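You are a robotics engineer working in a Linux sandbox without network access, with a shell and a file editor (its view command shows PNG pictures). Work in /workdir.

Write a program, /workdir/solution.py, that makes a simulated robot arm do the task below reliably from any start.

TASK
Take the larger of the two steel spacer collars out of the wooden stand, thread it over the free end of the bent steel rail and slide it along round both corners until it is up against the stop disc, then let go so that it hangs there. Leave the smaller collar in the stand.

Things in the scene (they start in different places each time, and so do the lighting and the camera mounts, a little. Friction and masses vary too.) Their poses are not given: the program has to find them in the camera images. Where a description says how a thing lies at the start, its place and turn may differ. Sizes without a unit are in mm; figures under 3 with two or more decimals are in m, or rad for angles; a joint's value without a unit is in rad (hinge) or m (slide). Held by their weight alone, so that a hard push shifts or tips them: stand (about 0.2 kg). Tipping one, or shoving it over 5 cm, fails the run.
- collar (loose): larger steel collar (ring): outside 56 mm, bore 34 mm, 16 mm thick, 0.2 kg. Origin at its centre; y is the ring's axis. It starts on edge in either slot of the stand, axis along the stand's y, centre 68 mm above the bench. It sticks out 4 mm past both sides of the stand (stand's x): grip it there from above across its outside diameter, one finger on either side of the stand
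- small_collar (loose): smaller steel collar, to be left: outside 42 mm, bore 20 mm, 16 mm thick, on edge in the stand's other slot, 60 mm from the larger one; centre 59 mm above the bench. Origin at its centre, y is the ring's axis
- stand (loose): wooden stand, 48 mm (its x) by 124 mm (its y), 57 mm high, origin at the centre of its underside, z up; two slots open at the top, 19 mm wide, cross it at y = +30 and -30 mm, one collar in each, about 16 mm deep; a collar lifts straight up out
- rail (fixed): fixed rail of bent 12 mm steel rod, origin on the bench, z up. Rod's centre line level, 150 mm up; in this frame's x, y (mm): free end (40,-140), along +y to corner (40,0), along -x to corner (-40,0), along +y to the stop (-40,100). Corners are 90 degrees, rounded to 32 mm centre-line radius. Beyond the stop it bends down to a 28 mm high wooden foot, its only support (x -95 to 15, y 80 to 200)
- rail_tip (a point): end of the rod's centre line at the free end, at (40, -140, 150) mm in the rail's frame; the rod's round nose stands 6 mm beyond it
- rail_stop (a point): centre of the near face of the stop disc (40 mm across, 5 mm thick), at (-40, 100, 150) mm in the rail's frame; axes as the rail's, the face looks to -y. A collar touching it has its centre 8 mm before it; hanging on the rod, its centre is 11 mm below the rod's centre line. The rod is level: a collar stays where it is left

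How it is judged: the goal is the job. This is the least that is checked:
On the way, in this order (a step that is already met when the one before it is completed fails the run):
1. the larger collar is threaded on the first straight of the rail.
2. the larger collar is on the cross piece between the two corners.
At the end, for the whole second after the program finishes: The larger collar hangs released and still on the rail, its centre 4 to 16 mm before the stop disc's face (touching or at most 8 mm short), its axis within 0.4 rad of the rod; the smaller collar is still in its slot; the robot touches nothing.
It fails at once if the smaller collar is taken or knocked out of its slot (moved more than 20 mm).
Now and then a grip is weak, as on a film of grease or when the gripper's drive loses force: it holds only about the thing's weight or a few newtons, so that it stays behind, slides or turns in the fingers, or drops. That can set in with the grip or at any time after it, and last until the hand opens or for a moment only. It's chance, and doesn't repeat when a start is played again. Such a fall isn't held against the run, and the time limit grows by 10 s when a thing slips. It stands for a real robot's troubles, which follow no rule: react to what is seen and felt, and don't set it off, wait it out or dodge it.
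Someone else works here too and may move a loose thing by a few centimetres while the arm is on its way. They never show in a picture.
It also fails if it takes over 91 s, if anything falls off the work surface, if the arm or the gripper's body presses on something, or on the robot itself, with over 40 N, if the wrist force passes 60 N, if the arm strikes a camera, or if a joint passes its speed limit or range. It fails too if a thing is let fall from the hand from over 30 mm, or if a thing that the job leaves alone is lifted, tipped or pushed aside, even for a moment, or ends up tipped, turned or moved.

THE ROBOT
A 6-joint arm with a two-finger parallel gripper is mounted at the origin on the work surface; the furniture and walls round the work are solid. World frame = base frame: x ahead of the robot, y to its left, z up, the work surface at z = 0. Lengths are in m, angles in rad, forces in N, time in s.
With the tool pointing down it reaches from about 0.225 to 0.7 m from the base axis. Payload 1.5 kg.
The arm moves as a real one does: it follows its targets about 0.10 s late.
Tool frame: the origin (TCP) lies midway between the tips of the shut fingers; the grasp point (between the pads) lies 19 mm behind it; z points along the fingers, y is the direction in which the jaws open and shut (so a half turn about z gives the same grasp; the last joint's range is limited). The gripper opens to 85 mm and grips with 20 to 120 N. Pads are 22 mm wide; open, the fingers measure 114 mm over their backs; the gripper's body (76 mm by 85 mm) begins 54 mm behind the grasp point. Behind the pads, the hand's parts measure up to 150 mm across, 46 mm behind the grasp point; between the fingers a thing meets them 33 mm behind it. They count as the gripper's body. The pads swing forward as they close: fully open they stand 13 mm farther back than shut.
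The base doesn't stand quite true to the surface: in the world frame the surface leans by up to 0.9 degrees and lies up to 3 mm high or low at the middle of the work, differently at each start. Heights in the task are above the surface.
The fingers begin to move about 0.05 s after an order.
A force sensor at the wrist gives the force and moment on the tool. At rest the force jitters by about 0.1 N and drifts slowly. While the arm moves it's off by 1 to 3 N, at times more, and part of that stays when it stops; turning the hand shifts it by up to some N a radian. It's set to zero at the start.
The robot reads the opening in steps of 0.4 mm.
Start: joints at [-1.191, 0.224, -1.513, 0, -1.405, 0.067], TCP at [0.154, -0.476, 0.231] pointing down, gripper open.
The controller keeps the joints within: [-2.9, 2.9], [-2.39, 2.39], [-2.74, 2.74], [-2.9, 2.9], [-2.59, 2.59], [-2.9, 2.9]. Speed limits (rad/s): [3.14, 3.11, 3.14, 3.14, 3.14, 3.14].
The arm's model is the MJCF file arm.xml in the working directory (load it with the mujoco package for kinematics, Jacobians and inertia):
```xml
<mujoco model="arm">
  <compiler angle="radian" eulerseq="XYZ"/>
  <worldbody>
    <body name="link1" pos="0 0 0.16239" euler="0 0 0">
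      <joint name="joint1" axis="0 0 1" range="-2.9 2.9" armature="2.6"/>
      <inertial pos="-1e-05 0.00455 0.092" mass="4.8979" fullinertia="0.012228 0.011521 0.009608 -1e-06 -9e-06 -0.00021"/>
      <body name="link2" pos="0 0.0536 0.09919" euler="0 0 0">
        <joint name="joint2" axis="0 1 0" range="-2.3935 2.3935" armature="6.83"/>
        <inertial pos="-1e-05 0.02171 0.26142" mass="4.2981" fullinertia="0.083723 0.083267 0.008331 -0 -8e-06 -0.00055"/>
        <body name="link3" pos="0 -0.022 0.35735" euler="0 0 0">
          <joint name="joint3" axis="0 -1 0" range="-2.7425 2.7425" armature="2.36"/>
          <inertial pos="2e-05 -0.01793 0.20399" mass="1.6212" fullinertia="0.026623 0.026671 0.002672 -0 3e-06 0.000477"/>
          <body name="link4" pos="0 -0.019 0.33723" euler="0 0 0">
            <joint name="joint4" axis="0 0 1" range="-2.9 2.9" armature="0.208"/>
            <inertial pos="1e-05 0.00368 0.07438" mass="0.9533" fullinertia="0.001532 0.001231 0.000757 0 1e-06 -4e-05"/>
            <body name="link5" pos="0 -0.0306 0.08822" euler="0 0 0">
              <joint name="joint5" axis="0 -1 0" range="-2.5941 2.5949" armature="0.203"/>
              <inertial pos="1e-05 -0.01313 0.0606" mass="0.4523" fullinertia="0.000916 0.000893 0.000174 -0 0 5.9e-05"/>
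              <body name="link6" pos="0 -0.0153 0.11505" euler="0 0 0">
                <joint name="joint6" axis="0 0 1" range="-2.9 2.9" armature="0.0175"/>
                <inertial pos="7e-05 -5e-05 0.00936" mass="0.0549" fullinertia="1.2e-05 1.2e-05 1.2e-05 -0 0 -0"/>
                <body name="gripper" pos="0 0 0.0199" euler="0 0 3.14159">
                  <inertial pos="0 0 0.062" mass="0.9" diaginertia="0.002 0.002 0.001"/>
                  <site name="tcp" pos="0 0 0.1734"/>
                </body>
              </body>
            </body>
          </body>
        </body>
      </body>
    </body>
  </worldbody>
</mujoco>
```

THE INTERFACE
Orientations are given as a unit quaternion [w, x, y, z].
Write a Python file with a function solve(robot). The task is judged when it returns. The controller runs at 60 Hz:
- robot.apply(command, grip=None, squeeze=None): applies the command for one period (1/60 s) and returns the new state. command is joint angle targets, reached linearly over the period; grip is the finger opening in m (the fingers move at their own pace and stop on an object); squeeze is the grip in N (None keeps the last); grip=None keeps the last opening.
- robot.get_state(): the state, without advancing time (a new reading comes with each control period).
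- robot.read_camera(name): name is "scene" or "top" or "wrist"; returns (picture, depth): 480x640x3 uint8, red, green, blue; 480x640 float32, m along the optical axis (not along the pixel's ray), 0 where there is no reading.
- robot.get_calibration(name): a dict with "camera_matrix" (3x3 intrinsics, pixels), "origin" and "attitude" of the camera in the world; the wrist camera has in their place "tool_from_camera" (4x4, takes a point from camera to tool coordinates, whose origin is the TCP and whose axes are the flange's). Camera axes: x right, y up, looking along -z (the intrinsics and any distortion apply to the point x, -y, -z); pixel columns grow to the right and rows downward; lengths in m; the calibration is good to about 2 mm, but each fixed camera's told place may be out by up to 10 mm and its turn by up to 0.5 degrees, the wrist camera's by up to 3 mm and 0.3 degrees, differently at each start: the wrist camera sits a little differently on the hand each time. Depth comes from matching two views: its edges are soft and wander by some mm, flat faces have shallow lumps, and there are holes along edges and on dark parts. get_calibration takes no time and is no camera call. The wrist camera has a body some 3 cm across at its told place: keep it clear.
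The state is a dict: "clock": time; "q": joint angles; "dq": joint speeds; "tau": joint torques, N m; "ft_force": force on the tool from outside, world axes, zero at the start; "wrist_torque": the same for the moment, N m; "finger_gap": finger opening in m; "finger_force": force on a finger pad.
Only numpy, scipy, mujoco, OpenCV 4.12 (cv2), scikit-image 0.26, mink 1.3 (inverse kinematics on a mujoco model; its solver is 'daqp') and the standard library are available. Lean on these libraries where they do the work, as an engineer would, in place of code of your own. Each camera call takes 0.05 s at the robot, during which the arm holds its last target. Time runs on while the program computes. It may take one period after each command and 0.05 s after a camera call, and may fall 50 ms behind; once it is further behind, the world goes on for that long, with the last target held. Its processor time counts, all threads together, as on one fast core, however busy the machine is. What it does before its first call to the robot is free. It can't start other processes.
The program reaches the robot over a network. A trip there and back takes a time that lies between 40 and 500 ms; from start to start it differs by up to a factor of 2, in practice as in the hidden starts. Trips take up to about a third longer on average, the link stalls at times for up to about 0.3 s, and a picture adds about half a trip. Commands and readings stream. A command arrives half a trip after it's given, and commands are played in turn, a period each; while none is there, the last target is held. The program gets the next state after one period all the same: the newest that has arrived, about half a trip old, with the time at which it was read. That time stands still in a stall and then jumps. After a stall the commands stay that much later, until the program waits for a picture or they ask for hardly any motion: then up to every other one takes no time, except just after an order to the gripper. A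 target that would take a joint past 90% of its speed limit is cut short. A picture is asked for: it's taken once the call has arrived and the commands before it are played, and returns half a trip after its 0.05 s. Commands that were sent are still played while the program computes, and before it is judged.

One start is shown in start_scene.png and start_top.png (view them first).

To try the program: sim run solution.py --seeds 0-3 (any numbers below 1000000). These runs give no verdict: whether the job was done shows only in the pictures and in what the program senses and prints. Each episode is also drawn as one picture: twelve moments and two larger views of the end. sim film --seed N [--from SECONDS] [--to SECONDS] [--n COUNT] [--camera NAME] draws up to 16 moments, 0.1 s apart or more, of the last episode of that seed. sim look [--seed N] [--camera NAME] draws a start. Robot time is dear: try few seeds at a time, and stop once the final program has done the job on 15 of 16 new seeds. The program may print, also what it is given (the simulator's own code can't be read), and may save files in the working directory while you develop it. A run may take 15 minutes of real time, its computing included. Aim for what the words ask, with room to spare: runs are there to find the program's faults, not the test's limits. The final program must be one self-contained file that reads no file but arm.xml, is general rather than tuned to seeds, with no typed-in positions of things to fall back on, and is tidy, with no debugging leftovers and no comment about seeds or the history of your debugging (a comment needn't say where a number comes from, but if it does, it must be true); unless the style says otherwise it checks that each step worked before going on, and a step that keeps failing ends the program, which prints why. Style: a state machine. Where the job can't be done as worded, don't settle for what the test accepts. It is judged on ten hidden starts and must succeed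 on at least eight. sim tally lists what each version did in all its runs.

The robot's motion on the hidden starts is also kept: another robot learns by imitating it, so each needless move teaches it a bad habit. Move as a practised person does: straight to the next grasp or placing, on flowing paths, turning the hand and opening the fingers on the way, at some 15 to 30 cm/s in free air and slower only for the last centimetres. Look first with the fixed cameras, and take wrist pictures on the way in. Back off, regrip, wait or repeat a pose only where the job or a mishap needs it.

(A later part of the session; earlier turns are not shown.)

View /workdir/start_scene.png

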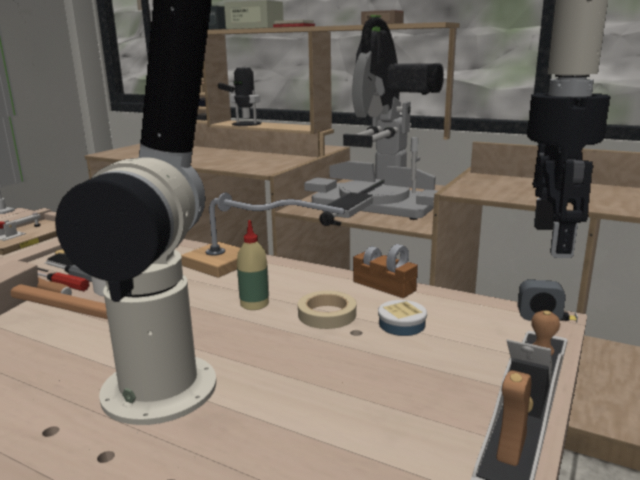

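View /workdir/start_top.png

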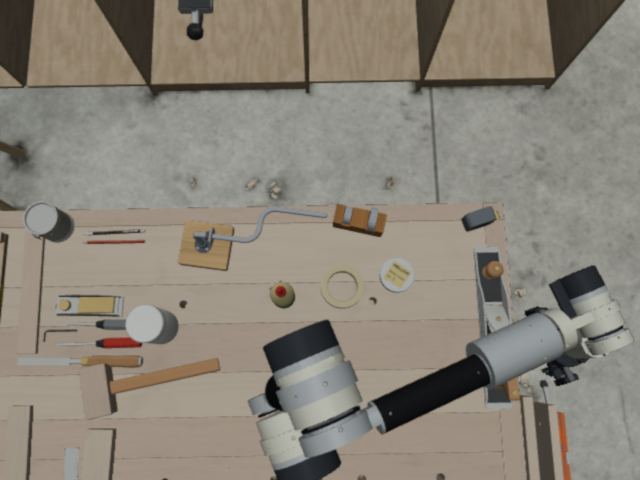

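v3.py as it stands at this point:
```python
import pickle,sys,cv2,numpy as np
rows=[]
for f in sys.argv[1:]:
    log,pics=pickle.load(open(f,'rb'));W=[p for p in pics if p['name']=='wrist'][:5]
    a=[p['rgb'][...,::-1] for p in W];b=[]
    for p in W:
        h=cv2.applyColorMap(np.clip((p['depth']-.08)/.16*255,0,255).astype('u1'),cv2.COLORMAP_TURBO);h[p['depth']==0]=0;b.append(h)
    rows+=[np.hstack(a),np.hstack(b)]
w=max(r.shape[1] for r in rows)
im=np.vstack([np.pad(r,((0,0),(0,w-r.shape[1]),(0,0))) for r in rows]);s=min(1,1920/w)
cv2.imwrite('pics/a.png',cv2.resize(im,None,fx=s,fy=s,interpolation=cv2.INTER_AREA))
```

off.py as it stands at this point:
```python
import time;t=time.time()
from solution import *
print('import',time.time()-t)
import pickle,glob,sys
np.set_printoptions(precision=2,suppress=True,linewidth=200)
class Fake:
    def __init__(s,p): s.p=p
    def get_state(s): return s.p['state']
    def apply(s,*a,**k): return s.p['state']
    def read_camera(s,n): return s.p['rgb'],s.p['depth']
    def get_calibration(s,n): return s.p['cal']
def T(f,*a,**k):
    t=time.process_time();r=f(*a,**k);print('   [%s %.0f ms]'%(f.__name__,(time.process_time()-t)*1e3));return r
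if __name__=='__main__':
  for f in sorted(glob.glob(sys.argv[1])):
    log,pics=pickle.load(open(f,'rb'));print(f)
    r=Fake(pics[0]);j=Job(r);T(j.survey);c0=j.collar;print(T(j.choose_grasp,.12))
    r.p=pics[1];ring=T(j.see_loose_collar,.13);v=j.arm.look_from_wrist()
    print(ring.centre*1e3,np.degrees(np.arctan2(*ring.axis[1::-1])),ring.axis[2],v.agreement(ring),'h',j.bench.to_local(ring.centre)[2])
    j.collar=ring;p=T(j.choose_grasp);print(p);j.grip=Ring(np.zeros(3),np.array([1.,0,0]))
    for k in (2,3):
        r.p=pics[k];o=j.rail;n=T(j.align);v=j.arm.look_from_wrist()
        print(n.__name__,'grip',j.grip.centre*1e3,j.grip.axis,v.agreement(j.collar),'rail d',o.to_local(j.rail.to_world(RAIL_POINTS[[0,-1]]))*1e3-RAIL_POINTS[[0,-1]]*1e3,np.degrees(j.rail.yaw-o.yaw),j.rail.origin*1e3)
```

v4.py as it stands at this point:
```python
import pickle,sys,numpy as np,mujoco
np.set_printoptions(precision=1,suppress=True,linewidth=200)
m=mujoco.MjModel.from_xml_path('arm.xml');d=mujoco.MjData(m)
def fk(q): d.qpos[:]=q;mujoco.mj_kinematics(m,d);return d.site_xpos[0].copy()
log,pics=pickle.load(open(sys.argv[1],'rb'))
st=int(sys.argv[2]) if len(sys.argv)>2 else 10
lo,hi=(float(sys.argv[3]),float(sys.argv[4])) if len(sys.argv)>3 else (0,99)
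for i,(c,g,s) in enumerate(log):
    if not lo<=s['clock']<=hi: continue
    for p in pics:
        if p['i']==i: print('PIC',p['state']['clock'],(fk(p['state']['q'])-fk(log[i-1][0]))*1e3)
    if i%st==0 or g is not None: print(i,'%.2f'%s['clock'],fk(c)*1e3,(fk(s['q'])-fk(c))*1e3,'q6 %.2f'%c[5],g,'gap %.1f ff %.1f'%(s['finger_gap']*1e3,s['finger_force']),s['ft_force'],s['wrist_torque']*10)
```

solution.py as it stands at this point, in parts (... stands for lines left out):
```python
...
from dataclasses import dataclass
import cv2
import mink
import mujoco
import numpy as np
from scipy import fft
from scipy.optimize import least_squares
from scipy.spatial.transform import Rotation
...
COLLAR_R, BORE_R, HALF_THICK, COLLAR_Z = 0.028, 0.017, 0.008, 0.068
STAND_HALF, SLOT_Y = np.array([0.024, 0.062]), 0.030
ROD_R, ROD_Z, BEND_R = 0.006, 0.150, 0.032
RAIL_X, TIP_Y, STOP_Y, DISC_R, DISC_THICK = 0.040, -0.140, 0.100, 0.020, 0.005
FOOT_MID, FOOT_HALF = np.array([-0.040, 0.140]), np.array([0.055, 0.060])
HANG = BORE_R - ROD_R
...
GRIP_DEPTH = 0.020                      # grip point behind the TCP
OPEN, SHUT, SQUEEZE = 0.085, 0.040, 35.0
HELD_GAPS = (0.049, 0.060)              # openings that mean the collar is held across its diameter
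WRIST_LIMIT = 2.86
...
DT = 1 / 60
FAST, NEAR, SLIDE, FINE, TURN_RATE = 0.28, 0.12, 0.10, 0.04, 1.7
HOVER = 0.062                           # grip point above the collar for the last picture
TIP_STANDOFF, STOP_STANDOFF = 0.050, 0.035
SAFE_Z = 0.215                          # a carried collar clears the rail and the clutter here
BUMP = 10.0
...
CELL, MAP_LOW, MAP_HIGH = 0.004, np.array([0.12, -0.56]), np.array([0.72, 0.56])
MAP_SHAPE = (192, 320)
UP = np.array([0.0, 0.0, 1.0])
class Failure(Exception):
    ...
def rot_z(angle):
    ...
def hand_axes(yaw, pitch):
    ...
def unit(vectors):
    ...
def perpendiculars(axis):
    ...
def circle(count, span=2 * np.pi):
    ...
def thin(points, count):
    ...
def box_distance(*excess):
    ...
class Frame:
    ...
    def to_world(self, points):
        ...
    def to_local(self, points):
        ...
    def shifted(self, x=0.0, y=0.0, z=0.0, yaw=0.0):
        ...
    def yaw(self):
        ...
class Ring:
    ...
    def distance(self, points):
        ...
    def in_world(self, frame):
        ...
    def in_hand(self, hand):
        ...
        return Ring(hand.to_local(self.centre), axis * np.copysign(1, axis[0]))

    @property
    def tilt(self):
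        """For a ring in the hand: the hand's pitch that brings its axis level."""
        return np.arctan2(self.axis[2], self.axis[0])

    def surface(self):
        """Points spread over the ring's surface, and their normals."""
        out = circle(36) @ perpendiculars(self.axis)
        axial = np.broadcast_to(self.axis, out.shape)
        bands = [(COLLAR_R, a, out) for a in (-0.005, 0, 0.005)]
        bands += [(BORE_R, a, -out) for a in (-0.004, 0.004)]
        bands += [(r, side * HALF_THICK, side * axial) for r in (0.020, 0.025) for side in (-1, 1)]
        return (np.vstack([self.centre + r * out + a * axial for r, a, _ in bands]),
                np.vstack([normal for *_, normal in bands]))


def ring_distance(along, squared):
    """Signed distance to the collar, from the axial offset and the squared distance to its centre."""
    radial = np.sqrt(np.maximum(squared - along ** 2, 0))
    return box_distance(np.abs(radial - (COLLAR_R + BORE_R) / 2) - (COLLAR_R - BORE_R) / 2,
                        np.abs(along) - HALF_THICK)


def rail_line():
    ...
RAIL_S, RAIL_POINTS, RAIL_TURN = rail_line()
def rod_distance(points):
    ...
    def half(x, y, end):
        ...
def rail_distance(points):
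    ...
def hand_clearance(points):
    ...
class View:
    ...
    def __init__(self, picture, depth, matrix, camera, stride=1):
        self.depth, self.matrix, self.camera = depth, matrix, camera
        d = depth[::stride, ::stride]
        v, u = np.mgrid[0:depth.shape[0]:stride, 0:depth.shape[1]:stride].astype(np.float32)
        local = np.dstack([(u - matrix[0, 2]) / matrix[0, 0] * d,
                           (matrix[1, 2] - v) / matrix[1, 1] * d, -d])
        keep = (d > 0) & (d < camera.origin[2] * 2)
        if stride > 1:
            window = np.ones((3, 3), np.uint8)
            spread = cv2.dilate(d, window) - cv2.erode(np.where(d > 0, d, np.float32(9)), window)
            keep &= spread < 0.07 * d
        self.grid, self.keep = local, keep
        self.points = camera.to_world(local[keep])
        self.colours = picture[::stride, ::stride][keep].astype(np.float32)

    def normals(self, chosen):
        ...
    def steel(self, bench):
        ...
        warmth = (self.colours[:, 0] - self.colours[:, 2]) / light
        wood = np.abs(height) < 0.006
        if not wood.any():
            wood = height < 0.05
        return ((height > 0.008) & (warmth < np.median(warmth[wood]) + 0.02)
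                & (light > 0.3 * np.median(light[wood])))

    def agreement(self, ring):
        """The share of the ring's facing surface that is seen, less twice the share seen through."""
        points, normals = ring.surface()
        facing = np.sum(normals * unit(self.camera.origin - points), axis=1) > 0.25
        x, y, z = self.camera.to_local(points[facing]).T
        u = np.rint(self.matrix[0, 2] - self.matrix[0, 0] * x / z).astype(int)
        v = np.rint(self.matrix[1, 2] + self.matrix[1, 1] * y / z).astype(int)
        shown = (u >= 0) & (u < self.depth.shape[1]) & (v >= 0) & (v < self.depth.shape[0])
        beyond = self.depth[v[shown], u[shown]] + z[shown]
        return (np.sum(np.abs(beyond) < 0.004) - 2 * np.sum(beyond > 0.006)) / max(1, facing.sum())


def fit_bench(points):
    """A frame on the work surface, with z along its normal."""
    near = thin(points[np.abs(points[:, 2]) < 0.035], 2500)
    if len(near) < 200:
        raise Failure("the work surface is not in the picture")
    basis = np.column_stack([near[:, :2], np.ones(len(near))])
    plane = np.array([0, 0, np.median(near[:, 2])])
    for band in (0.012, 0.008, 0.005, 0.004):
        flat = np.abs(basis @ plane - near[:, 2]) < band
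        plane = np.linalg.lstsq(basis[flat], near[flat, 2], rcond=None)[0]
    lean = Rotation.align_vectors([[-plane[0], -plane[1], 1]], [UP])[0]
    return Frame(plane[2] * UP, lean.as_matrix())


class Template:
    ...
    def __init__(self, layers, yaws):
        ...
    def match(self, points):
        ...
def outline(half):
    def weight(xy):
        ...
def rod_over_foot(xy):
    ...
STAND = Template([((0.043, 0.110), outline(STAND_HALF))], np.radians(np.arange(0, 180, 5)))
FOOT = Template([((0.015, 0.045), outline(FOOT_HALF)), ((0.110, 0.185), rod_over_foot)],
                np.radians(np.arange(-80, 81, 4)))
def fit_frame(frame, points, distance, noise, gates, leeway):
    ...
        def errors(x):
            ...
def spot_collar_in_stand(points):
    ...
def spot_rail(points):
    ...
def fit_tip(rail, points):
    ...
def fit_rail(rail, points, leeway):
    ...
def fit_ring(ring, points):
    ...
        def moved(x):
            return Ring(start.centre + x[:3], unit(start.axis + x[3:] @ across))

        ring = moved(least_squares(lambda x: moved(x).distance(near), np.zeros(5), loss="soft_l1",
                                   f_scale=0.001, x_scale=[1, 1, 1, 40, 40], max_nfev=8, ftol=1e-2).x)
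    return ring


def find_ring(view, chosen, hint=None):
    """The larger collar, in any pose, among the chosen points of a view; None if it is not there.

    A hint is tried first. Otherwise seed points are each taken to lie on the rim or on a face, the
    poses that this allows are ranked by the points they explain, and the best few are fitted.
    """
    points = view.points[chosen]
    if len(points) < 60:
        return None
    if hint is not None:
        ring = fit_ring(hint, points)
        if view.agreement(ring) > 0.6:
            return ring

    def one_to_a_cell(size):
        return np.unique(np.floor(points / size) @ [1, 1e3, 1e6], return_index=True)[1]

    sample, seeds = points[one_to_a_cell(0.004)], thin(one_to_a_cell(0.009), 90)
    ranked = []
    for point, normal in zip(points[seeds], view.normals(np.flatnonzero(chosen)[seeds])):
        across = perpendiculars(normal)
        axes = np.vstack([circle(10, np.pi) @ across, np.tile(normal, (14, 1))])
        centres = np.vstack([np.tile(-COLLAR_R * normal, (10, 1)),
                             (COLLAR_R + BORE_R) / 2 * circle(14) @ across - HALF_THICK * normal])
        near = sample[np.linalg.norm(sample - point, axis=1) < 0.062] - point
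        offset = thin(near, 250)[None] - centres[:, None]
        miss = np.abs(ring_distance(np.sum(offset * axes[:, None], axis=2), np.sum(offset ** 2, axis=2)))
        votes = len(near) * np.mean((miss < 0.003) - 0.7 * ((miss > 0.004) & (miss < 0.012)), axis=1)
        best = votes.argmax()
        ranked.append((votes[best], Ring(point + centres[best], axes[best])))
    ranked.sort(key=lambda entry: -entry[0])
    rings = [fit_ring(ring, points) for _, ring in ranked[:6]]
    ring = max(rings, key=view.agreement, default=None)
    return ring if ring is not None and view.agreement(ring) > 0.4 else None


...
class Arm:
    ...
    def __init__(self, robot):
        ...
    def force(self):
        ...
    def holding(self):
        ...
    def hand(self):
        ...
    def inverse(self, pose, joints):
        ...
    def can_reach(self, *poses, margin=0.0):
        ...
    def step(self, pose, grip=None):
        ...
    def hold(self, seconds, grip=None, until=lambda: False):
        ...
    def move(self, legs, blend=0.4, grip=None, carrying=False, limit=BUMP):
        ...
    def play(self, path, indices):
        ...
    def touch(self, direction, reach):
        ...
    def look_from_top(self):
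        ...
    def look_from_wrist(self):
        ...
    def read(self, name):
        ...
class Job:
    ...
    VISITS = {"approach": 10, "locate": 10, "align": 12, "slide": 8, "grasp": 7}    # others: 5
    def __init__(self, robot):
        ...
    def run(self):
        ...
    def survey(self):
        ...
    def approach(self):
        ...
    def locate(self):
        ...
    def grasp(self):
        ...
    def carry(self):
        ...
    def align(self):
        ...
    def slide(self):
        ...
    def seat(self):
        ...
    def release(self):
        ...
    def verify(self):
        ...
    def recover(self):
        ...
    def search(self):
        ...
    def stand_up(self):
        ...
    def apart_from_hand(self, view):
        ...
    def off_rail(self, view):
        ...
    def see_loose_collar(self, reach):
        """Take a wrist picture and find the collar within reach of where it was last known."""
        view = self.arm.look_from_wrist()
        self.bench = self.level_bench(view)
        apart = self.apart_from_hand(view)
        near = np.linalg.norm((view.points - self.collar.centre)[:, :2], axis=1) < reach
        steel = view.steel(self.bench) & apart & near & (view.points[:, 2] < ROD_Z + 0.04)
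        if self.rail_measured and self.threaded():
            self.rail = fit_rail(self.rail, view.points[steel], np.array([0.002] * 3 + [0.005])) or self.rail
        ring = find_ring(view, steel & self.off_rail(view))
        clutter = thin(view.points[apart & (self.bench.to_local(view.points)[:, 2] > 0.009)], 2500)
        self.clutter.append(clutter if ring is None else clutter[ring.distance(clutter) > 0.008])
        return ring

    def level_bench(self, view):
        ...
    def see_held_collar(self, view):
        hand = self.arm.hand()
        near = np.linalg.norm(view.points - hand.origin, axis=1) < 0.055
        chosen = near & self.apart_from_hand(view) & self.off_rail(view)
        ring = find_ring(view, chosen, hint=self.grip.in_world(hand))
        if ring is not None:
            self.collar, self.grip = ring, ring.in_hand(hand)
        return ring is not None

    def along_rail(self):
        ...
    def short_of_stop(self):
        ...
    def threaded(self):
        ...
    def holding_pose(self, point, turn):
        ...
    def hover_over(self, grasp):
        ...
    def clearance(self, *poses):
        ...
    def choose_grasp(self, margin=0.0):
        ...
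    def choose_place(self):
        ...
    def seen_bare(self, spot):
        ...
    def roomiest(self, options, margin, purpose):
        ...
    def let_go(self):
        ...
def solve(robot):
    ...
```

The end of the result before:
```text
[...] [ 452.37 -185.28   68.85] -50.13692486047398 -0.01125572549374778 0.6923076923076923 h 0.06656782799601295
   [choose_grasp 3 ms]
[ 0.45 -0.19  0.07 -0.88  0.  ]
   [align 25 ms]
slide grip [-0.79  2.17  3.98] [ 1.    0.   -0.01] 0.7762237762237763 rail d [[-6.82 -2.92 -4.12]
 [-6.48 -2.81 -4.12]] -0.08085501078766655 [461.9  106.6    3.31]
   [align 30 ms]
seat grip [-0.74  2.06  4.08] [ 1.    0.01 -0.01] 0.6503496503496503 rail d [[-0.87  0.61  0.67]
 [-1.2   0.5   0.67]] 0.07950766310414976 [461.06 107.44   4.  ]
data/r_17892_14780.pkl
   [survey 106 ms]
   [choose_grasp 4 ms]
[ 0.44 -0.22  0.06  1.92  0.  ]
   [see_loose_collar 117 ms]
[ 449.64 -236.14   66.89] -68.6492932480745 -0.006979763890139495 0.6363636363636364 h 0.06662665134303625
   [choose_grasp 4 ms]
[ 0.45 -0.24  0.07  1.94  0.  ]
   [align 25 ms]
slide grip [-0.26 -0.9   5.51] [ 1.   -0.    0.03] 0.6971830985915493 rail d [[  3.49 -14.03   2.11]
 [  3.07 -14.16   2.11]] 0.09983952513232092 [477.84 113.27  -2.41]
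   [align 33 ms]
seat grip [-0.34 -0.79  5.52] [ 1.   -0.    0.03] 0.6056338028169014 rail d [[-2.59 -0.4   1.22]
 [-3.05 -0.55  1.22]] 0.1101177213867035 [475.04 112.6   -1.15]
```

```bash
cd /workdir; sed -i 's/view.agreement(ring) > 0.6:/view.agreement(ring) > 0.55:/' solution.py; mkdir -p old; mv data/r_* old/; cat solution.py rec.py > t2.py; sim run t2.py --seeds 2-7
```

```text
seed 2: ran (21.92 s, 0.61 s of it while the program computed)
  peaks (forces smoothed over 0.04 s; joint_speed as a share of its limit): {'wrist_N': 8.7, 'joint_speed': 0.57}
  printed:
      0.0 s  survey
      0.3 s  approach
      2.8 s  locate
      3.3 s  grasp
      4.9 s  carry
      6.3 s  align
      6.8 s  slide
     11.1 s  align
     11.7 s  seat
     13.6 s  release
     14.7 s  verify
     15.2 s  search
     17.8 s  approach
     19.8 s  locate
    stopped: there is no room to grasp the collar
    data/r_14766_15147.pkl
seed 3: ran (20.95 s, 0.46 s of it while the program computed)
  peaks (forces smoothed over 0.04 s; joint_speed as a share of its limit): {'wrist_N': 7.74, 'joint_speed': 0.56}
  printed:
      0.0 s  survey
      0.3 s  approach
      2.8 s  locate
      3.4 s  grasp
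      5.1 s  carry
      7.0 s  align
      7.5 s  slide
     12.0 s  align
     12.6 s  seat
     14.9 s  release
     16.1 s  verify
     16.7 s  search
     19.4 s  approach
    stopped: there is no room to grasp the collar
    data/r_14514_15147.pkl
seed 4: ran (39.6 s, 1.45 s of it while the program computed)
  peaks (forces smoothed over 0.04 s; joint_speed as a share of its limit): {'wrist_N': 14.92, 'joint_speed': 0.6}
  printed:
      0.0 s  survey
      0.4 s  approach
      3.0 s  locate
      3.6 s  grasp
      5.3 s  carry
      6.5 s  align
      7.1 s  slide
     11.5 s  align
     12.1 s  seat
     14.4 s  release
     15.6 s  verify
     16.2 s  search
     17.4 s  approach
     18.3 s  locate
     18.9 s  search
     21.8 s  approach
     23.6 s  locate
     24.2 s  grasp
    the grip is not firm
     27.5 s  recover
     28.6 s  locate
     29.2 s  grasp
    the grip is not firm
     32.1 s  recover
     33.2 s  locate
     33.8 s  search
     37.9 s  approach
    stopped: there is no room to grasp the collar
    data/r_17656_15173.pkl
seed 5: ran (38.48 s, 1.58 s of it while the program computed)
  peaks (forces smoothed over 0.04 s; joint_speed as a share of its limit): {'wrist_N': 25.93, 'joint_speed': 0.57}
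  printed:
      0.0 s  survey
      0.4 s  approach
      3.2 s  locate
      3.6 s  grasp
      5.2 s  carry
      6.6 s  align
      7.0 s  slide
     11.5 s  align
     12.0 s  seat
     13.8 s  release
     14.9 s  verify
     15.5 s  search
     16.5 s  approach
     18.6 s  locate
     19.1 s  grasp
    the grip is not firm
     22.1 s  recover
     23.2 s  locate
     23.7 s  approach
     24.9 s  locate
     25.4 s  grasp
    the grip is not firm
     28.7 s  recover
     29.8 s  locate
     30.2 s  approach
     31.4 s  locate
     32.0 s  grasp
    the grip is not firm
     35.2 s  recover
     36.3 s  locate
    stopped: there is no room to grasp the collar
    data/r_13938_15176.pkl
seed 6: ran (24.23 s, 0.78 s of it while the program computed)
  peaks (forces smoothed over 0.04 s; joint_speed as a share of its limit): {'wrist_N': 10.26, 'joint_speed': 0.58}
  printed:
      0.0 s  survey
      0.2 s  approach
      3.0 s  locate
      3.7 s  grasp
      5.1 s  carry
      6.2 s  align
      6.7 s  slide
     11.1 s  align
     11.6 s  seat
     13.6 s  release
     14.6 s  verify
     15.3 s  search
     16.4 s  approach
     17.2 s  locate
     17.8 s  search
     20.4 s  approach
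     22.2 s  locate
    stopped: there is no room to grasp the collar
    data/r_16029_15187.pkl
seed 7: ran (18.94 s, 0.39 s of it while the program computed)
  peaks (forces smoothed over 0.04 s; joint_speed as a share of its limit): {'wrist_N': 6.6, 'joint_speed': 0.56}
  printed:
      0.0 s  survey
      0.4 s  approach
      3.1 s  locate
      3.7 s  grasp
      5.3 s  carry
      6.4 s  align
      7.1 s  slide
     11.4 s  align
     12.2 s  seat
     14.4 s  release
     15.5 s  verify
     16.1 s  search
     17.4 s  approach
    stopped: there is no room to grasp the collar
    data/r_15161_15183.pkl
seed 2 drawn, picture: /workdir/pics/film_15_2.png
seed 3 drawn, picture: /workdir/pics/film_15_3.png
seed 4 drawn, picture: /workdir/pics/film_15_4.png
seed 5 drawn, picture: /workdir/pics/film_15_5.png
seed 6 drawn, picture: /workdir/pics/film_15_6.png
seed 7 drawn, picture: /workdir/pics/film_15_7.png
6 run
```

```bash
cd /workdir; sed -i "s/\[:5\]/[int(__import__('os').environ.get('A',0)):][:int(__import__('os').environ.get('N',4))]/" v3.py; A=3 python v3.py data/r_14766* data/r_13938*
```

View /workdir/pics/a.png

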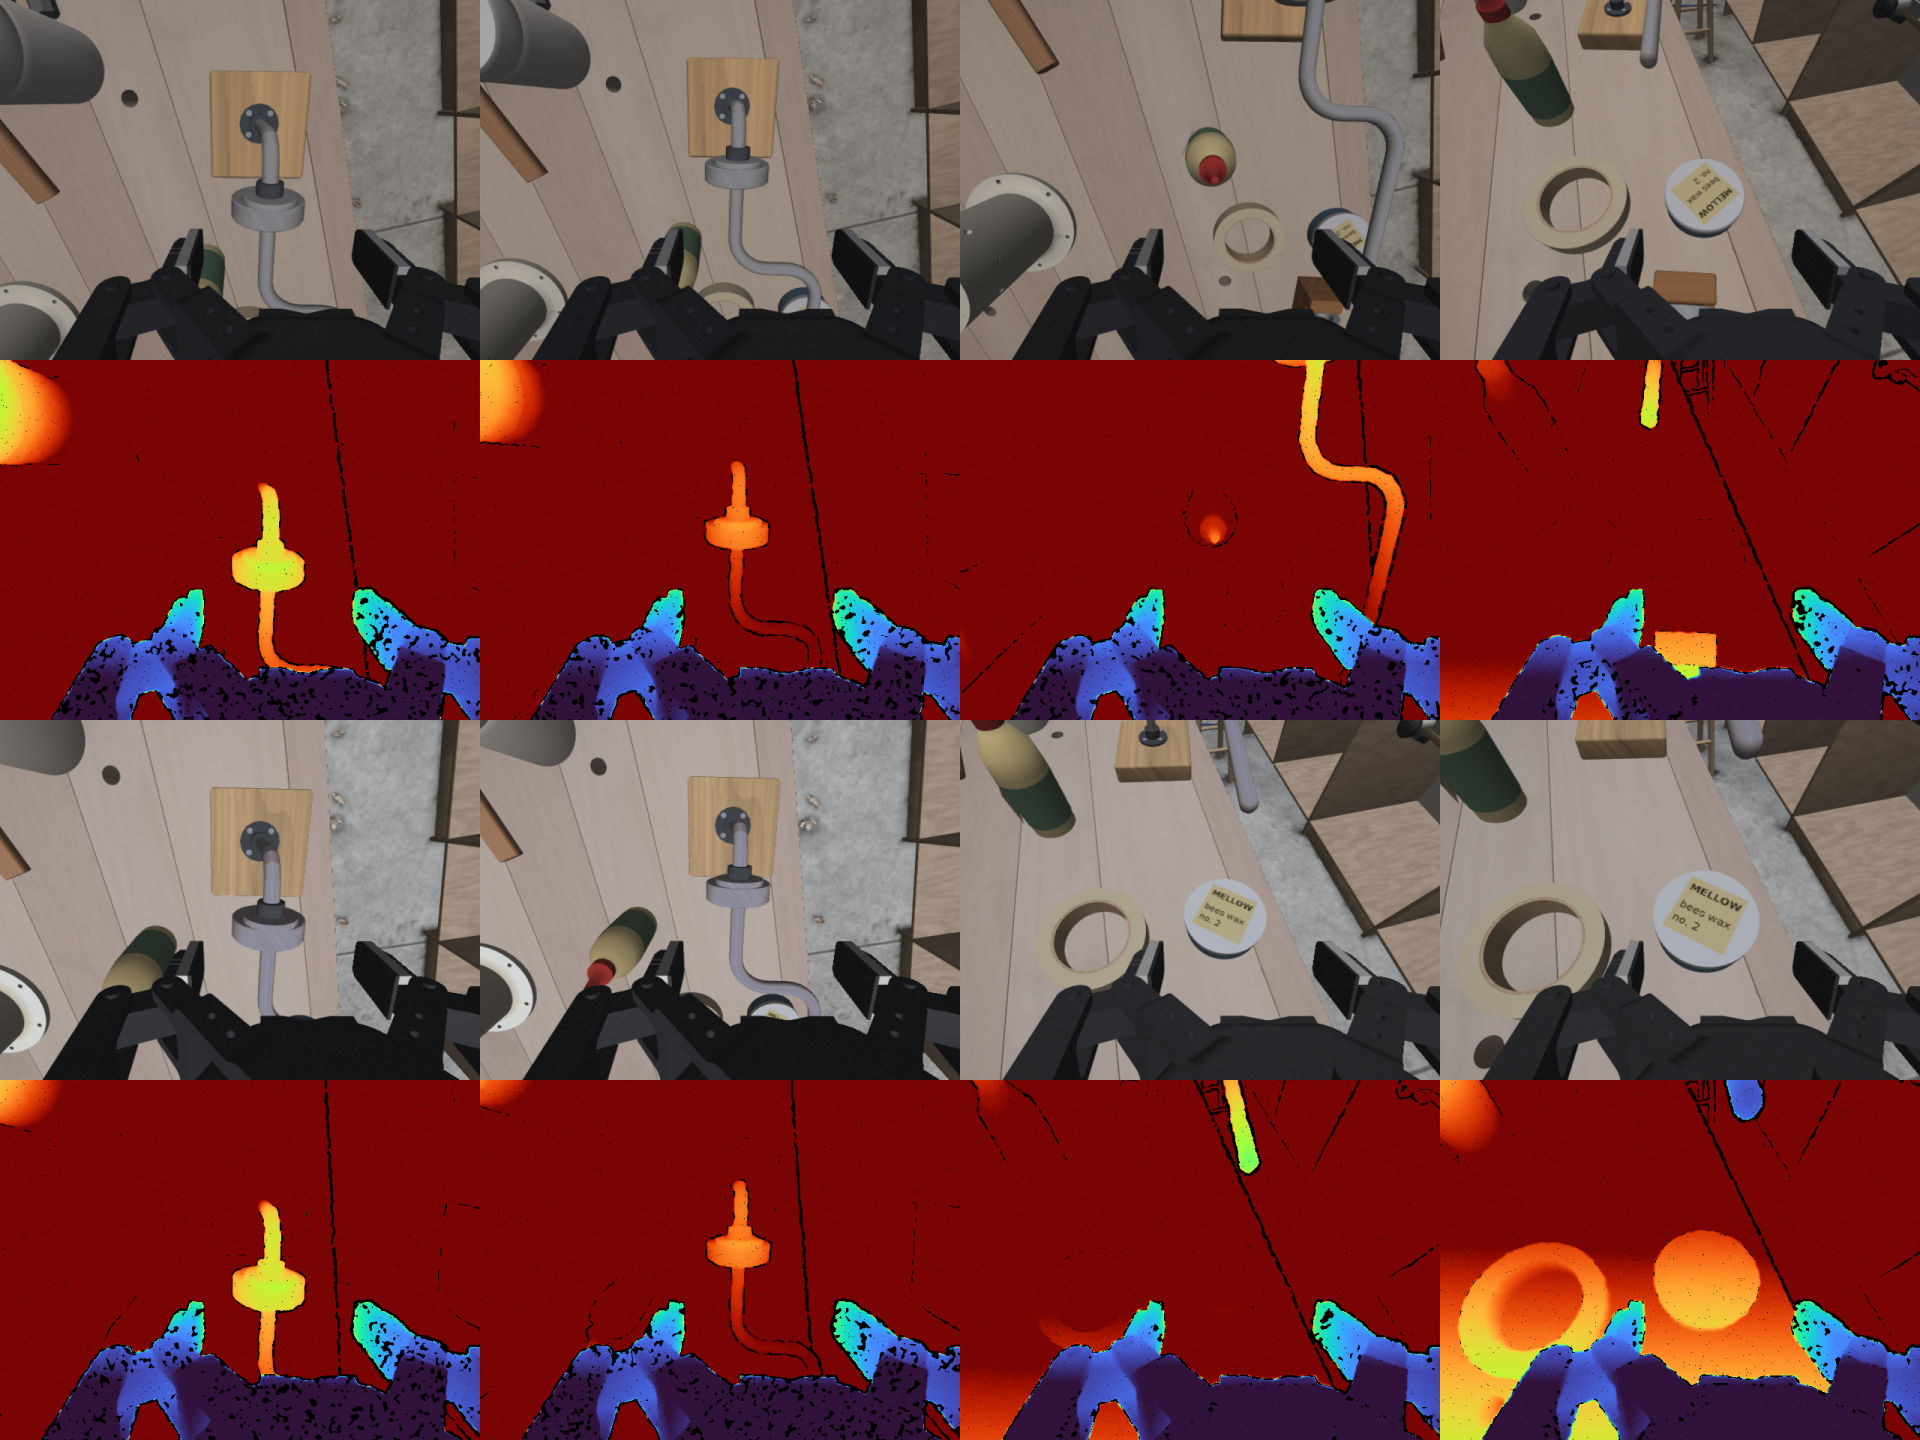

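```bash
cd /workdir; python - <<'E'
s=open('solution.py').read()
def R(a,b):
    global s
    assert s.count(a)==1,a
    s=s.replace(a,b)
def B(a,b,new):
    global s
    i=s.index(a);j=s.index(b,i);s=s[:i]+new+s[j:]
B("\n    def surface(self)","\n\ndef ring_distance","")
B("    def agreement(self","\n\ndef fit_bench",'''    def agreement(self, ring, steel, unexplained):
        """How well the picture bears a ring out, from 0 to 1.

        Rays that end on the ring count for it. Against it count rays that pass through its metal,
        steel points just off its surface, and unexplained points inside its bore.
        """
        eye = self.camera.origin
        distance = np.linalg.norm(ring.centre - eye)
        close = thin(np.flatnonzero(self.rays @ (ring.centre - eye) > np.sqrt(distance ** 2 - 0.040 ** 2)), 900)
        points, rays = self.points[close], self.rays[close]
        reach = np.full(len(close), distance - 0.030)
        for _ in range(20):
            gap = ring.distance(eye + reach[:, None] * rays) + 0.0005
            reach += gap
        hit, miss = gap < 0.0004, np.abs(ring.distance(points))
        on = hit & (miss < 0.002) & steel[close]
        through = hit & (miss > 0.002) & (np.linalg.norm(points - eye, axis=1) > reach + 0.004)
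        along = (points - ring.centre) @ ring.axis * np.sign((eye - ring.centre) @ ring.axis)
        in_bore = ((np.abs(along - 0.003) < 0.007) & (miss > 0.003)
                   & (np.linalg.norm(points - ring.centre, axis=1) < BORE_R))
        stray = (in_bore & unexplained[close]) | (steel[close] & (miss > 0.003) & (miss < 0.010))
        if on.sum() < max(25, 0.4 * hit.sum()):
            return 0.0
        return on.sum() / (on.sum() + through.sum() + stray.sum())
''')
R("self.depth, self.matrix, self.camera = depth, matrix, camera","self.camera = camera")
R("""        self.colours =""","""        self.rays = unit(self.points - camera.origin)
        self.colours =""")
R("def find_ring(view, chosen, hint=None):","def find_ring(view, chosen, unexplained, hint):")
R("""    if hint is not None:
        ring = fit_ring(hint, points)
        if view.agreement(ring) > 0.55:
            return ring
""","""    ring = fit_ring(hint, points)
    if view.agreement(ring, chosen, unexplained) > 0.9:
        return ring
""")
R("""    rings = [fit_ring(ring, points) for _, ring in ranked[:6]]
    ring = max(rings, key=view.agreement, default=None)
    return ring if ring is not None and view.agreement(ring) > 0.4 else None
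""","""    rings = [ring] + [fit_ring(guess, points) for _, guess in ranked[:6]]
    scores = [view.agreement(ring, chosen, unexplained) for ring in rings]
    return rings[np.argmax(scores)] if max(scores) > 0.8 else None
""")
R("""        ring = find_ring(view, steel & self.off_rail(view))
""","""        unexplained = apart & self.off_rail(view)
        ring = find_ring(view, steel & unexplained, unexplained, self.collar)
""")
R("find_ring(view, chosen, hint=self.grip.in_world(hand))","find_ring(view, chosen, chosen, self.grip.in_world(hand))")
open('solution.py','w').write(s)
E
cat > off2.py <<'E'
from off import *
import solution as S
oa=View.agreement;sc=[]
def ag(s,r,*a):
    x=oa(s,r,*a);sc.append(round(float(x),2));return x
View.agreement=ag
def show(tag,ring,j):
    print(' ',tag,None if ring is None else (j.bench.to_local(ring.centre)*1e3,ring.axis),sc);sc.clear()
for f in sorted(glob.glob(sys.argv[1])):
    log,pics=pickle.load(open(f,'rb'));print(f)
    r=Fake(pics[0]);j=Job(r);j.survey()
    r.p=pics[1];ring=j.see_loose_collar(.13);show('stand',ring,j);j.collar=ring
    v=j.arm.look_from_wrist();a=j.apart_from_hand(v);st=v.steel(j.bench)&a&(ring.distance(v.points)>.012)
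    show('masked',find_ring(v,st,a,ring),j)
    j.grip=Ring(np.zeros(3),np.array([1.,0,0]))
    for k in (2,3):
        r.p=pics[k];n=j.align();show(n.__name__,j.collar,j)
    j.collar=Ring(j.rail.to_world([-.04,.092,.141]),j.rail.axes[:,1]);c=j.collar
    for k in range(4,len(pics)):
        r.p=pics[k];j.collar=c;ring=j.see_loose_collar(.13 if k==4 else .6);show(k,ring,j)
        if ring: print('      rail',j.rail.to_local(ring.centre)*1e3,ring.axis@j.rail.axes)
E
OMP_NUM_THREADS=1 python off2.py 'data/r_*'
```

```text
import 1.4174480438232422
data/r_13938_15176.pkl
  stand (array([ 420.98, -332.47,   66.61]), array([0.1 , 0.99, 0.02])) [1.0]
  masked None [0.0, 0.0, 0.39, 0.29, 0.43, 0.42, 0.39, 0.43]
  slide (array([ 454.81, -160.63,  150.77]), array([ 0.18,  0.98, -0.01])) [0.99]
  seat (array([414.31, 108.52, 144.99]), array([0.17, 0.98, 0.02])) [0.99]
  4 (array([420.57, 132.6 , 138.39]), array([0.2 , 0.98, 0.02])) [0.99]
      rail [-39.31  91.77 139.  ] [0.02 1.   0.  ]
  5 (array([421.11, 132.83, 138.32]), array([0.21, 0.98, 0.03])) [1.0]
      rail [-39.22  92.73 139.03] [0.03 1.   0.02]
  6 None [0.0, 0.0, 0.42, 0.47, 0.45, 0.47, 0.43, 0.48]
  7 None [0.0, 0.0, 0.4, 0.46, 0.45, 0.43, 0.0, 0.4]
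  8 None [0.0, 0.0, 0.45, 0.43, 0.45, 0.44, 0.44, 0.43]
  9 None [0.0, 0.0, 0.48, 0.47, 0.48, 0.48, 0.49, 0.47]
  10 None [0.0, 0.0, 0.5, 0.51, 0.51, 0.51, 0.5, 0.5]
  11 None [0.0, 0.0, 0.44, 0.47, 0.0, 0.45, 0.45, 0.45]
data/r_14514_15147.pkl
  stand (array([ 387.12, -342.82,   66.55]), array([-0.21, -0.98, -0.01])) [0.62, 0.62, 1.0, 0.99, 1.0, 1.0, 0.99, 0.99]
  masked (array([ 400.13, -283.99,   47.7 ]), array([-0.01, -1.  , -0.  ])) [0.0, 0.0, 0.81, 0.0, 0.81, 0.78, 0.0, 0.8]
  slide (array([491.29, -51.28, 158.46]), array([ 0.08,  1.  , -0.01])) [1.0]
  seat (array([431.16, 211.89, 150.57]), array([0.08, 1.  , 0.01])) [0.96]
  4 (array([430.65, 235.78, 138.89]), array([0.09, 1.  , 0.03])) [0.99]
      rail [-39.64  91.85 139.36] [0.01 1.   0.03]
  5 (array([431.03, 235.76, 139.01]), array([0.05, 1.  , 0.02])) [1.0]
      rail [-39.58  92.21 139.3 ] [-0.03  1.    0.02]
  6 (array([432.49, 235.06, 139.65]), array([0.08, 1.  , 0.  ])) [1.0]
      rail [-39.32  91.97 139.9 ] [0. 1. 0.]
data/r_14766_15147.pkl
  stand (array([ 387.65, -295.36,   67.36]), array([-0.31, -0.95, -0.01])) [0.5, 0.5, 0.99, 0.99, 0.99, 0.99, 1.0, 0.62]
  masked None [0.0, 0.0, 0.47, 0.0, 0.0, 0.64, 0.47, 0.0]
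  slide (array([ 422.42, -124.66,  157.62]), array([0.26, 0.96, 0.  ])) [1.0]
  seat (array([396.14, 138.74, 148.54]), array([ 0.26,  0.96, -0.01])) [1.0]
  4 (array([403.18, 162.11, 139.69]), array([0.28, 0.96, 0.01])) [1.0]
      rail [-39.51  91.83 139.05] [0.02 1.   0.  ]
  5 (array([403.87, 162.43, 139.48]), array([0.26, 0.97, 0.03])) [0.99]
      rail [-39.27  92.53 138.87] [-0.    1.    0.01]
  6 (array([399.88, 166.92, 141.04]), array([ 0.19,  0.97, -0.15])) [0.95]
      rail [-45.39  95.91 141.12] [-0.07  0.98 -0.17]
  7 None [0.0, 0.0, 0.37, 0.47, 0.38, 0.51, 0.37, 0.5]
data/r_15161_15183.pkl
  stand (array([ 424.52, -185.82,   66.99]), array([-0.09,  1.  ,  0.02])) [0.99]
  masked (array([343.7 , -19.73,  21.74]), array([-0.01,  0.05, -1.  ])) [0.0, 0.0, 0.73, 0.72, 0.93, 0.93, 0.93, 0.93]
  slide (array([447.52, -92.7 , 147.46]), array([ 0.2 ,  0.98, -0.02])) [0.99]
  seat (array([420.38, 172.73, 151.26]), array([0.2 , 0.98, 0.01])) [0.99]
  4 (array([424.53, 195.96, 139.04]), array([0.22, 0.98, 0.01])) [1.0]
      rail [-39.99  91.39 139.08] [0.01 1.   0.  ]
  5 (array([425.09, 195.96, 138.88]), array([0.2 , 0.98, 0.04])) [1.0]
      rail [-39.36  92.1  138.97] [-0.01  1.    0.02]
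data/r_16029_15187.pkl
  stand (array([ 445.69, -293.69,   65.88]), array([-0.23,  0.97,  0.02])) [1.0]
  masked (array([ 449.85, -129.03,   20.53]), array([ 0.02, -0.01,  1.  ])) [0.0, 0.0, 0.86, 0.87, 0.42, 0.86, 0.0, 0.51]
  slide (array([ 457.31, -201.83,  152.42]), array([ 0.15,  0.99, -0.02])) [0.98]
  seat (array([413.12,  64.45, 149.28]), array([ 0.14,  0.99, -0.  ])) [0.97]
  4 (array([417.5 ,  89.08, 137.68]), array([0.16, 0.99, 0.01])) [1.0]
      rail [-39.72  92.4  139.07] [0.01 1.   0.01]
  5 (array([417.32,  88.35, 137.53]), array([ 0.16,  0.99, -0.01])) [0.99]
      rail [-39.68  91.96 139.34] [ 0.01  1.   -0.  ]
  6 (array([417.49,  88.82, 137.6 ]), array([0.16, 0.99, 0.01])) [1.0]
      rail [-39.37  92.09 139.08] [0.01 1.   0.01]
  7 (array([417.24,  88.46, 137.42]), array([ 0.16,  0.99, -0.02])) [1.0]
      rail [-39.7   92.25 139.25] [ 0.01  1.   -0.02]
  8 (array([417.79,  87.94, 137.53]), array([ 0.16,  0.99, -0.  ])) [0.97]
      rail [-38.68  91.95 140.07] [ 0.01  1.   -0.  ]
  9 None [0.0, 0.0, 0.43, 0.37, 0.4, 0.0, 0.37, 0.39]
data/r_17656_15173.pkl
  stand (array([ 437.24, -187.11,   67.46]), array([-0.3 , -0.95,  0.01])) [1.0]
  masked None [0.0, 0.0, 0.69, 0.7, 0.69, 0.7, 0.7, 0.69]
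  slide (array([457.44, -57.14, 140.55]), array([ 0.27,  0.96, -0.01])) [1.0]
  seat (array([449.56, 202.6 , 149.62]), array([0.27, 0.96, 0.  ])) [1.0]
  4 (array([454.59, 225.72, 139.52]), array([ 0.27,  0.96, -0.  ])) [0.99]
      rail [-39.64  91.71 139.07] [-0.  1.  0.]
  5 (array([454.78, 225.05, 139.48]), array([ 0.27,  0.96, -0.02])) [1.0]
      rail [-39.98  91.42 138.76] [ 0.    1.   -0.01]
  6 (array([455.03, 226.47, 139.74]), array([0.24, 0.97, 0.01])) [0.99]
      rail [-39.84  92.4  139.19] [-0.03  1.    0.01]
  7 (array([454.13, 224.49, 139.21]), array([ 0.28,  0.96, -0.  ])) [0.99]
      rail [-39.88  90.73 138.71] [0.01 1.   0.  ]
  8 (array([454.89, 227.64, 140.05]), array([ 0.25,  0.96, -0.11])) [1.0]
      rail [-40.88  94.2  140.22] [-0.02  0.99 -0.1 ]
  9 None [0.0, 0.0, 0.49, 0.5, 0.44, 0.46, 0.49, 0.5]
  10 None [0.0, 0.0, 0.0, 0.0, 0.45, 0.43, 0.49, 0.0]
  11 None [0.0, 0.0, 0.0, 0.0, 0.0, 0.0, 0.0, 0.0]
  12 None [0.0, 0.0, 0.66, 0.66, 0.44, 0.38, 0.66, 0.0]
  13 None [0.0, 0.0, 0.48, 0.45, 0.0, 0.37, 0.39, 0.4]
```

```bash
cd /workdir; python - <<'E'
s=open('solution.py').read()
def R(a,b):
    global s
    assert s.count(a)==1,a
    s=s.replace(a,b)
R("""        self.camera = camera
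""","""        self.camera = camera
        self.half_field = matrix[:2, 2] / matrix[0, 0]
""")
R("""        eye = self.camera.origin
""","""        eye, local = self.camera.origin, self.camera.to_local(ring.centre)
        if np.any(np.abs(local[:2]) + BORE_R > -local[2] * self.half_field):
            return 0.0
""")
R("unexplained, hint):","unexplained, hint, least=0.9):")
R("unexplained) > 0.9:","unexplained) > 0.95:")
R("max(scores) > 0.8 else","max(scores) > least else")
R("chosen, chosen, self.grip.in_world(hand))","chosen, chosen, self.grip.in_world(hand), least=0.75)")
open('solution.py','w').write(s)
E
OMP_NUM_THREADS=1 python off2.py 'data/r_*' | grep -E "masked|None" | cut -c1-150; python v4.py data/r_14766* 5 11.6 14.5;  mv data/r_* old/; cat solution.py rec.py > t2.py; sim run t2.py --seeds 8-13
```

```text
  masked None [0.0, 0.0, 0.39, 0.29, 0.43, 0.42, 0.39, 0.43]
  6 None [0.0, 0.0, 0.42, 0.47, 0.45, 0.47, 0.43, 0.48]
  7 None [0.0, 0.0, 0.4, 0.46, 0.45, 0.43, 0.0, 0.4]
  8 None [0.0, 0.0, 0.45, 0.43, 0.45, 0.44, 0.44, 0.43]
  9 None [0.0, 0.0, 0.48, 0.47, 0.48, 0.48, 0.49, 0.47]
  10 None [0.0, 0.0, 0.5, 0.51, 0.51, 0.51, 0.5, 0.5]
  11 None [0.0, 0.0, 0.44, 0.47, 0.0, 0.45, 0.45, 0.45]
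  masked None [0.0, 0.0, 0.81, 0.0, 0.81, 0.78, 0.0, 0.8]
  6 None [0.0, 0.0, 0.0, 0.0, 0.41, 0.37, 0.43, 0.59]
  masked None [0.0, 0.0, 0.0, 0.0, 0.0, 0.0, 0.0, 0.0]
  6 None [0.0, 0.0, 0.43, 0.4, 0.35, 0.34, 0.34, 0.38]
  7 None [0.0, 0.0, 0.37, 0.47, 0.38, 0.51, 0.37, 0.5]
  masked None [0.0, 0.0, 0.73, 0.72, 0.0, 0.0, 0.0, 0.0]
  masked None [0.0, 0.0, 0.0, 0.0, 0.42, 0.0, 0.0, 0.51]
  8 None [0.0, 0.0, 0.48, 0.41, 0.0, 0.37, 0.42, 0.71]
  9 None [0.0, 0.0, 0.43, 0.37, 0.4, 0.0, 0.37, 0.39]
  masked None [0.0, 0.0, 0.69, 0.7, 0.69, 0.7, 0.7, 0.69]
  8 None [0.0, 0.0, 0.34, 0.33, 0.32, 0.39, 0.0, 0.35]
  9 None [0.0, 0.0, 0.49, 0.5, 0.44, 0.46, 0.49, 0.5]
  10 None [0.0, 0.0, 0.0, 0.0, 0.45, 0.43, 0.49, 0.0]
  11 None [0.0, 0.0, 0.0, 0.0, 0.0, 0.0, 0.0, 0.0]
  12 None [0.0, 0.0, 0.66, 0.66, 0.44, 0.0, 0.66, 0.0]
  13 None [0.0, 0.0, 0.48, 0.45, 0.0, 0.37, 0.39, 0.4]
PIC 11.6833 [-0.2  0.2 -0.2]
605 11.73 [394.3 137.2 129.4] [-0.2  0.1 -0.2] q6 -0.88 None gap 52.0 ff 40.2 [-0.6  0.2 -1.6] [ 0.  -0.1  0.1]
610 11.79 [394.5 137.8 129.1] [-0.5 -0.6  0. ] q6 -0.88 None gap 52.0 ff 40.2 [-0.5  0.5 -1.5] [0.2 0.1 0. ]
615 11.90 [395.1 139.9 128.3] [-1.1 -2.7  0.8] q6 -0.88 None gap 52.0 ff 40.2 [-0.6  0.3 -1.4] [ 0.2 -0.1 -0. ]
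620 11.96 [396.  142.9 127.3] [-2.  -5.6  1.9] q6 -0.87 None gap 52.0 ff 40.2 [-0.6  0.3 -1.5] [0.2 0.1 0.1]
625 12.06 [396.9 145.9 126.1] [-2.8 -8.6  3. ] q6 -0.87 None gap 52.0 ff 40.2 [-0.8  0.2 -2. ] [ 0.2  0.  -0.1]
630 12.15 [397.8 148.9 125. ] [ -3.  -10.8   4.3] q6 -0.86 None gap 52.0 ff 40.2 [-0.3  0.6 -1.4] [-0.1 -0.1  0.1]
635 12.21 [398.7 152.  123.9] [ -3.7 -12.5   4.8] q6 -0.86 None gap 52.0 ff 40.2 [ 0.  -0.2 -1.4] [ 0.  -0.1 -0. ]
640 12.31 [399.7 155.  122.8] [ -4.3 -12.4   4.3] q6 -0.85 None gap 52.0 ff 40.2 [-0.4  0.2 -1.5] [-0.1  0.1  0.2]
645 12.40 [400.5 157.9 121.7] [ -3.9 -11.5   3.9] q6 -0.85 None gap 52.0 ff 40.2 [-0.6  0.9 -1.2] [ 0.  -0.1  0.1]
650 12.47 [401.1 159.8 121. ] [ -3.8 -11.2   3.9] q6 -0.85 None gap 52.0 ff 40.2 [-0.8 -0.4 -1.4] [-0.1  0.1  0.1]
655 12.57 [401.3 160.3 120.9] [-2.6 -7.9  2.8] q6 -0.84 None gap 52.0 ff 40.2 [-0.3  0.4 -1.9] [ 0. -0. -0.]
660 12.65 [401.3 160.4 120.8] [-1.6 -4.8  1.7] q6 -0.84 None gap 52.0 ff 40.2 [-0.6  0.2 -1. ] [-0.1 -0.2 -0.1]
665 12.72 [401.4 160.6 120.8] [-0.9 -2.5  0.7] q6 -0.84 None gap 52.0 ff 40.2 [ 0.3  0.2 -1.1] [ 0.1 -0.  -0. ]
670 12.82 [401.4 160.8 120.9] [-0.4 -0.9 -0. ] q6 -0.84 None gap 52.0 ff 40.2 [-0.7  0.9 -1.4] [ 0.3 -0.2 -0. ]
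675 12.90 [401.5 161.  120.9] [-0.4 -0.7 -0.2] q6 -0.84 None gap 52.0 ff 40.2 [-0.8  0.5 -1.5] [-0.  -0.1  0.1]
680 12.98 [401.5 161.3 120.9] [-0.3 -0.8 -0.1] q6 -0.84 None gap 52.0 ff 40.2 [-0.7  0.1 -1.7] [-0.  -0.1 -0.1]
685 13.07 [401.6 161.5 120.9] [-0.2 -0.8  0. ] q6 -0.84 None gap 52.0 ff 40.2 [-0.5  0.4 -1.7] [-0.   0.   0.1]
690 13.13 [401.6 161.7 120.9] [-0.2 -0.8  0.2] q6 -0.84 None gap 52.0 ff 40.2 [-0.7  0.5 -1.4] [ 0.  -0.1 -0.1]
695 13.20 [401.7 161.9 120.9] [-0.1 -0.8  0.3] q6 -0.84 None gap 52.0 ff 40.2 [-0.6  0.4 -1.5] [ 0.  -0.2 -0.1]
700 13.32 [401.7 162.1 120.9] [-0.2 -0.9 -0. ] q6 -0.84 None gap 52.0 ff 40.2 [-0.9 -1.2 -1.2] [-2.8  0.5 -0.5]
705 13.39 [401.8 162.3 120.9] [-0.3 -1.  -0.2] q6 -0.84 None gap 52.0 ff 40.3 [-1.2 -2.4 -0.9] [-4.5  0.9 -0.5]
710 13.47 [401.8 162.2 120.9] [-0.3 -1.  -0.3] q6 -0.84 None gap 52.0 ff 40.3 [-1.9 -4.4 -0.8] [-7.5  2.1 -0.8]
715 13.56 [401.6 161.4 120.9] [-0.  -0.1 -0.3] q6 -0.84 None gap 52.0 ff 40.3 [-2.7 -6.2 -0.4] [-10.4   2.8  -1.2]
716 13.57 [401.6 161.4 120.9] [-0.  -0.1 -0.3] q6 -0.84 0.085 gap 52.0 ff 40.3 [-2.8 -6.5 -0.5] [-11.1   3.   -1.2]
720 13.63 [401.6 161.4 120.9] [-0.  -0.1 -0.4] q6 -0.84 None gap 52.0 ff 40.4 [-2.7 -7.5 -0.1] [-12.5   3.5  -1.4]
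725 13.72 [401.6 161.4 120.9] [-0.  -0.1 -0.5] q6 -0.84 None gap 52.0 ff 40.4 [-2.8 -8.1 -0.5] [-13.4   3.3  -1.4]
730 13.81 [401.6 161.4 120.9] [-0.  -0.1 -0.5] q6 -0.84 None gap 52.0 ff 40.4 [-2.9 -7.9 -0.2] [-13.6   3.2  -1.6]
735 13.85 [401.6 161.4 120.9] [ 0.1  0.2 -0.4] q6 -0.84 None gap 56.8 ff 0.0 [-0.7 -0.5  0.8] [-0.3  0.  -0.1]
740 13.96 [401.6 161.4 121. ] [ 0.1  0.2 -0.6] q6 -0.84 None gap 72.0 ff 0.0 [-0.5  0.7 -0.2] [ 0.1 -0.   0.1]
745 14.03 [401.6 161.4 123.1] [ 0.1  0.2 -2.6] q6 -0.84 None gap 80.8 ff 0.0 [-0.6  0.5 -0.1] [-0.1 -0.1  0.1]
750 14.13 [401.6 161.5 129.8] [ 0.1  0.2 -9.3] q6 -0.84 None gap 84.9 ff 0.0 [-0.4  0.4 -0.1] [-0.   0.   0.2]
755 14.23 [401.6 161.6 141. ] [  0.    0.1 -20.5] q6 -0.84 None gap 84.9 ff 0.0 [-0.5  0.4  0.1] [ 0.2 -0.   0.2]
760 14.30 [401.6 161.6 154.2] [  0.    0.1 -33.7] q6 -0.84 None gap 84.9 ff 0.0 [-0.3  0.5  0. ] [ 0.  -0.2 -0. ]
765 14.37 [401.6 161.7 167. ] [  0.7   0.3 -45.7] q6 -0.84 None gap 84.9 ff 0.0 [ 0.2  0.4 -0.5] [ 0.2 -0.3  0. ]
770 14.48 [401.7 161.8 176.8] [ -0.2  -0.2 -47.4] q6 -0.84 None gap 84.9 ff 0.0 [-1.4 -0.1 -0.4] [-0.2  0.1 -0. ]
seed 8: ran (17.57 s, 0.23 s of it while the program computed)
  peaks (forces smoothed over 0.04 s; joint_speed as a share of its limit): {'wrist_N': 6.74, 'joint_speed': 0.56}
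  printed:
      0.0 s  survey
      0.3 s  approach
      3.1 s  locate
      3.7 s  grasp
      5.3 s  carry
      6.8 s  align
      7.3 s  slide
     11.7 s  align
     12.4 s  seat
     14.5 s  release
     15.6 s  verify
    done: the collar hangs 0.0 mm from the stop, 0.03 rad askew
    data/r_14652_15294.pkl
seed 9: ran (35.42 s, 0.33 s of it while the program computed)
  peaks (forces smoothed over 0.04 s; joint_speed as a share of its limit): {'wrist_N': 19.45, 'joint_speed': 0.56}
  printed:
      0.0 s  survey
      0.2 s  approach
      3.2 s  locate
      3.6 s  grasp
      5.0 s  carry
      6.9 s  align
      7.4 s  slide
     11.7 s  align
     12.1 s  seat
     13.4 s  release
     14.5 s  verify
     15.0 s  grasp
     16.4 s  align
     16.8 s  seat
     17.5 s  release
     18.6 s  verify
     19.1 s  grasp
     20.5 s  align
     20.9 s  seat
     21.5 s  release
     22.6 s  verify
     23.1 s  grasp
     24.5 s  align
     24.9 s  seat
     25.5 s  release
     26.6 s  verify
     27.1 s  grasp
     28.5 s  align
     29.0 s  seat
     30.6 s  release
     31.7 s  verify
     32.1 s  grasp
     33.5 s  align
    stopped: the step 'seat' keeps failing
    data/r_15266_15333.pkl
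seed 10: ran (17.86 s, 0.12 s of it while the program computed)
  peaks (forces smoothed over 0.04 s; joint_speed as a share of its limit): {'wrist_N': 8.11, 'joint_speed': 0.56}
  printed:
      0.0 s  survey
      0.3 s  approach
      3.3 s  locate
      3.8 s  grasp
      5.5 s  carry
      6.9 s  align
      7.5 s  slide
     11.8 s  align
     12.4 s  seat
     14.8 s  release
     15.9 s  verify
    done: the collar hangs 0.0 mm from the stop, 0.02 rad askew
    data/r_16776_15294.pkl
seed 11: ran (16.33 s, 0.19 s of it while the program computed)
  peaks (forces smoothed over 0.04 s; joint_speed as a share of its limit): {'wrist_N': 9.34, 'joint_speed': 0.57}
  printed:
      0.0 s  survey
      0.2 s  approach
      2.5 s  locate
      2.9 s  grasp
      4.7 s  carry
      6.1 s  align
      6.6 s  slide
     11.0 s  align
     11.4 s  seat
     13.4 s  release
     14.5 s  verify
    done: the collar hangs 0.0 mm from the stop, 0.02 rad askew
    data/r_13096_15293.pkl
seed 12: ran (17.69 s, 0.11 s of it while the program computed)
  peaks (forces smoothed over 0.04 s; joint_speed as a share of its limit): {'wrist_N': 9.5, 'joint_speed': 0.56}
  printed:
      0.0 s  survey
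      0.3 s  approach
      2.9 s  locate
      3.6 s  grasp
      5.2 s  carry
      6.8 s  align
      7.5 s  slide
     11.7 s  align
     12.3 s  seat
     14.5 s  release
     15.6 s  verify
    done: the collar hangs 0.0 mm from the stop, 0.02 rad askew
    data/r_12938_15323.pkl
seed 13: ran (17.52 s, 0.2 s of it while the program computed)
  peaks (forces smoothed over 0.04 s; joint_speed as a share of its limit): {'wrist_N': 8.08, 'joint_speed': 0.56}
  printed:
      0.0 s  survey
      0.3 s  approach
      2.6 s  locate
      3.2 s  grasp
      5.0 s  carry
      6.5 s  align
      7.1 s  slide
     11.4 s  align
     12.1 s  seat
     14.3 s  release
     15.5 s  verify
    done: the collar hangs 0.0 mm from the stop, 0.01 rad askew
    data/r_17721_15322.pkl
seed 8 drawn, picture: /workdir/pics/film_21_8.png
seed 9 drawn, picture: /workdir/pics/film_21_9.png
seed 10 drawn, picture: /workdir/pics/film_21_10.png
seed 11 drawn, picture: /workdir/pics/film_21_11.png
seed 12 drawn, picture: /workdir/pics/film_21_12.png
seed 13 drawn, picture: /workdir/pics/film_21_13.png
6 run
```

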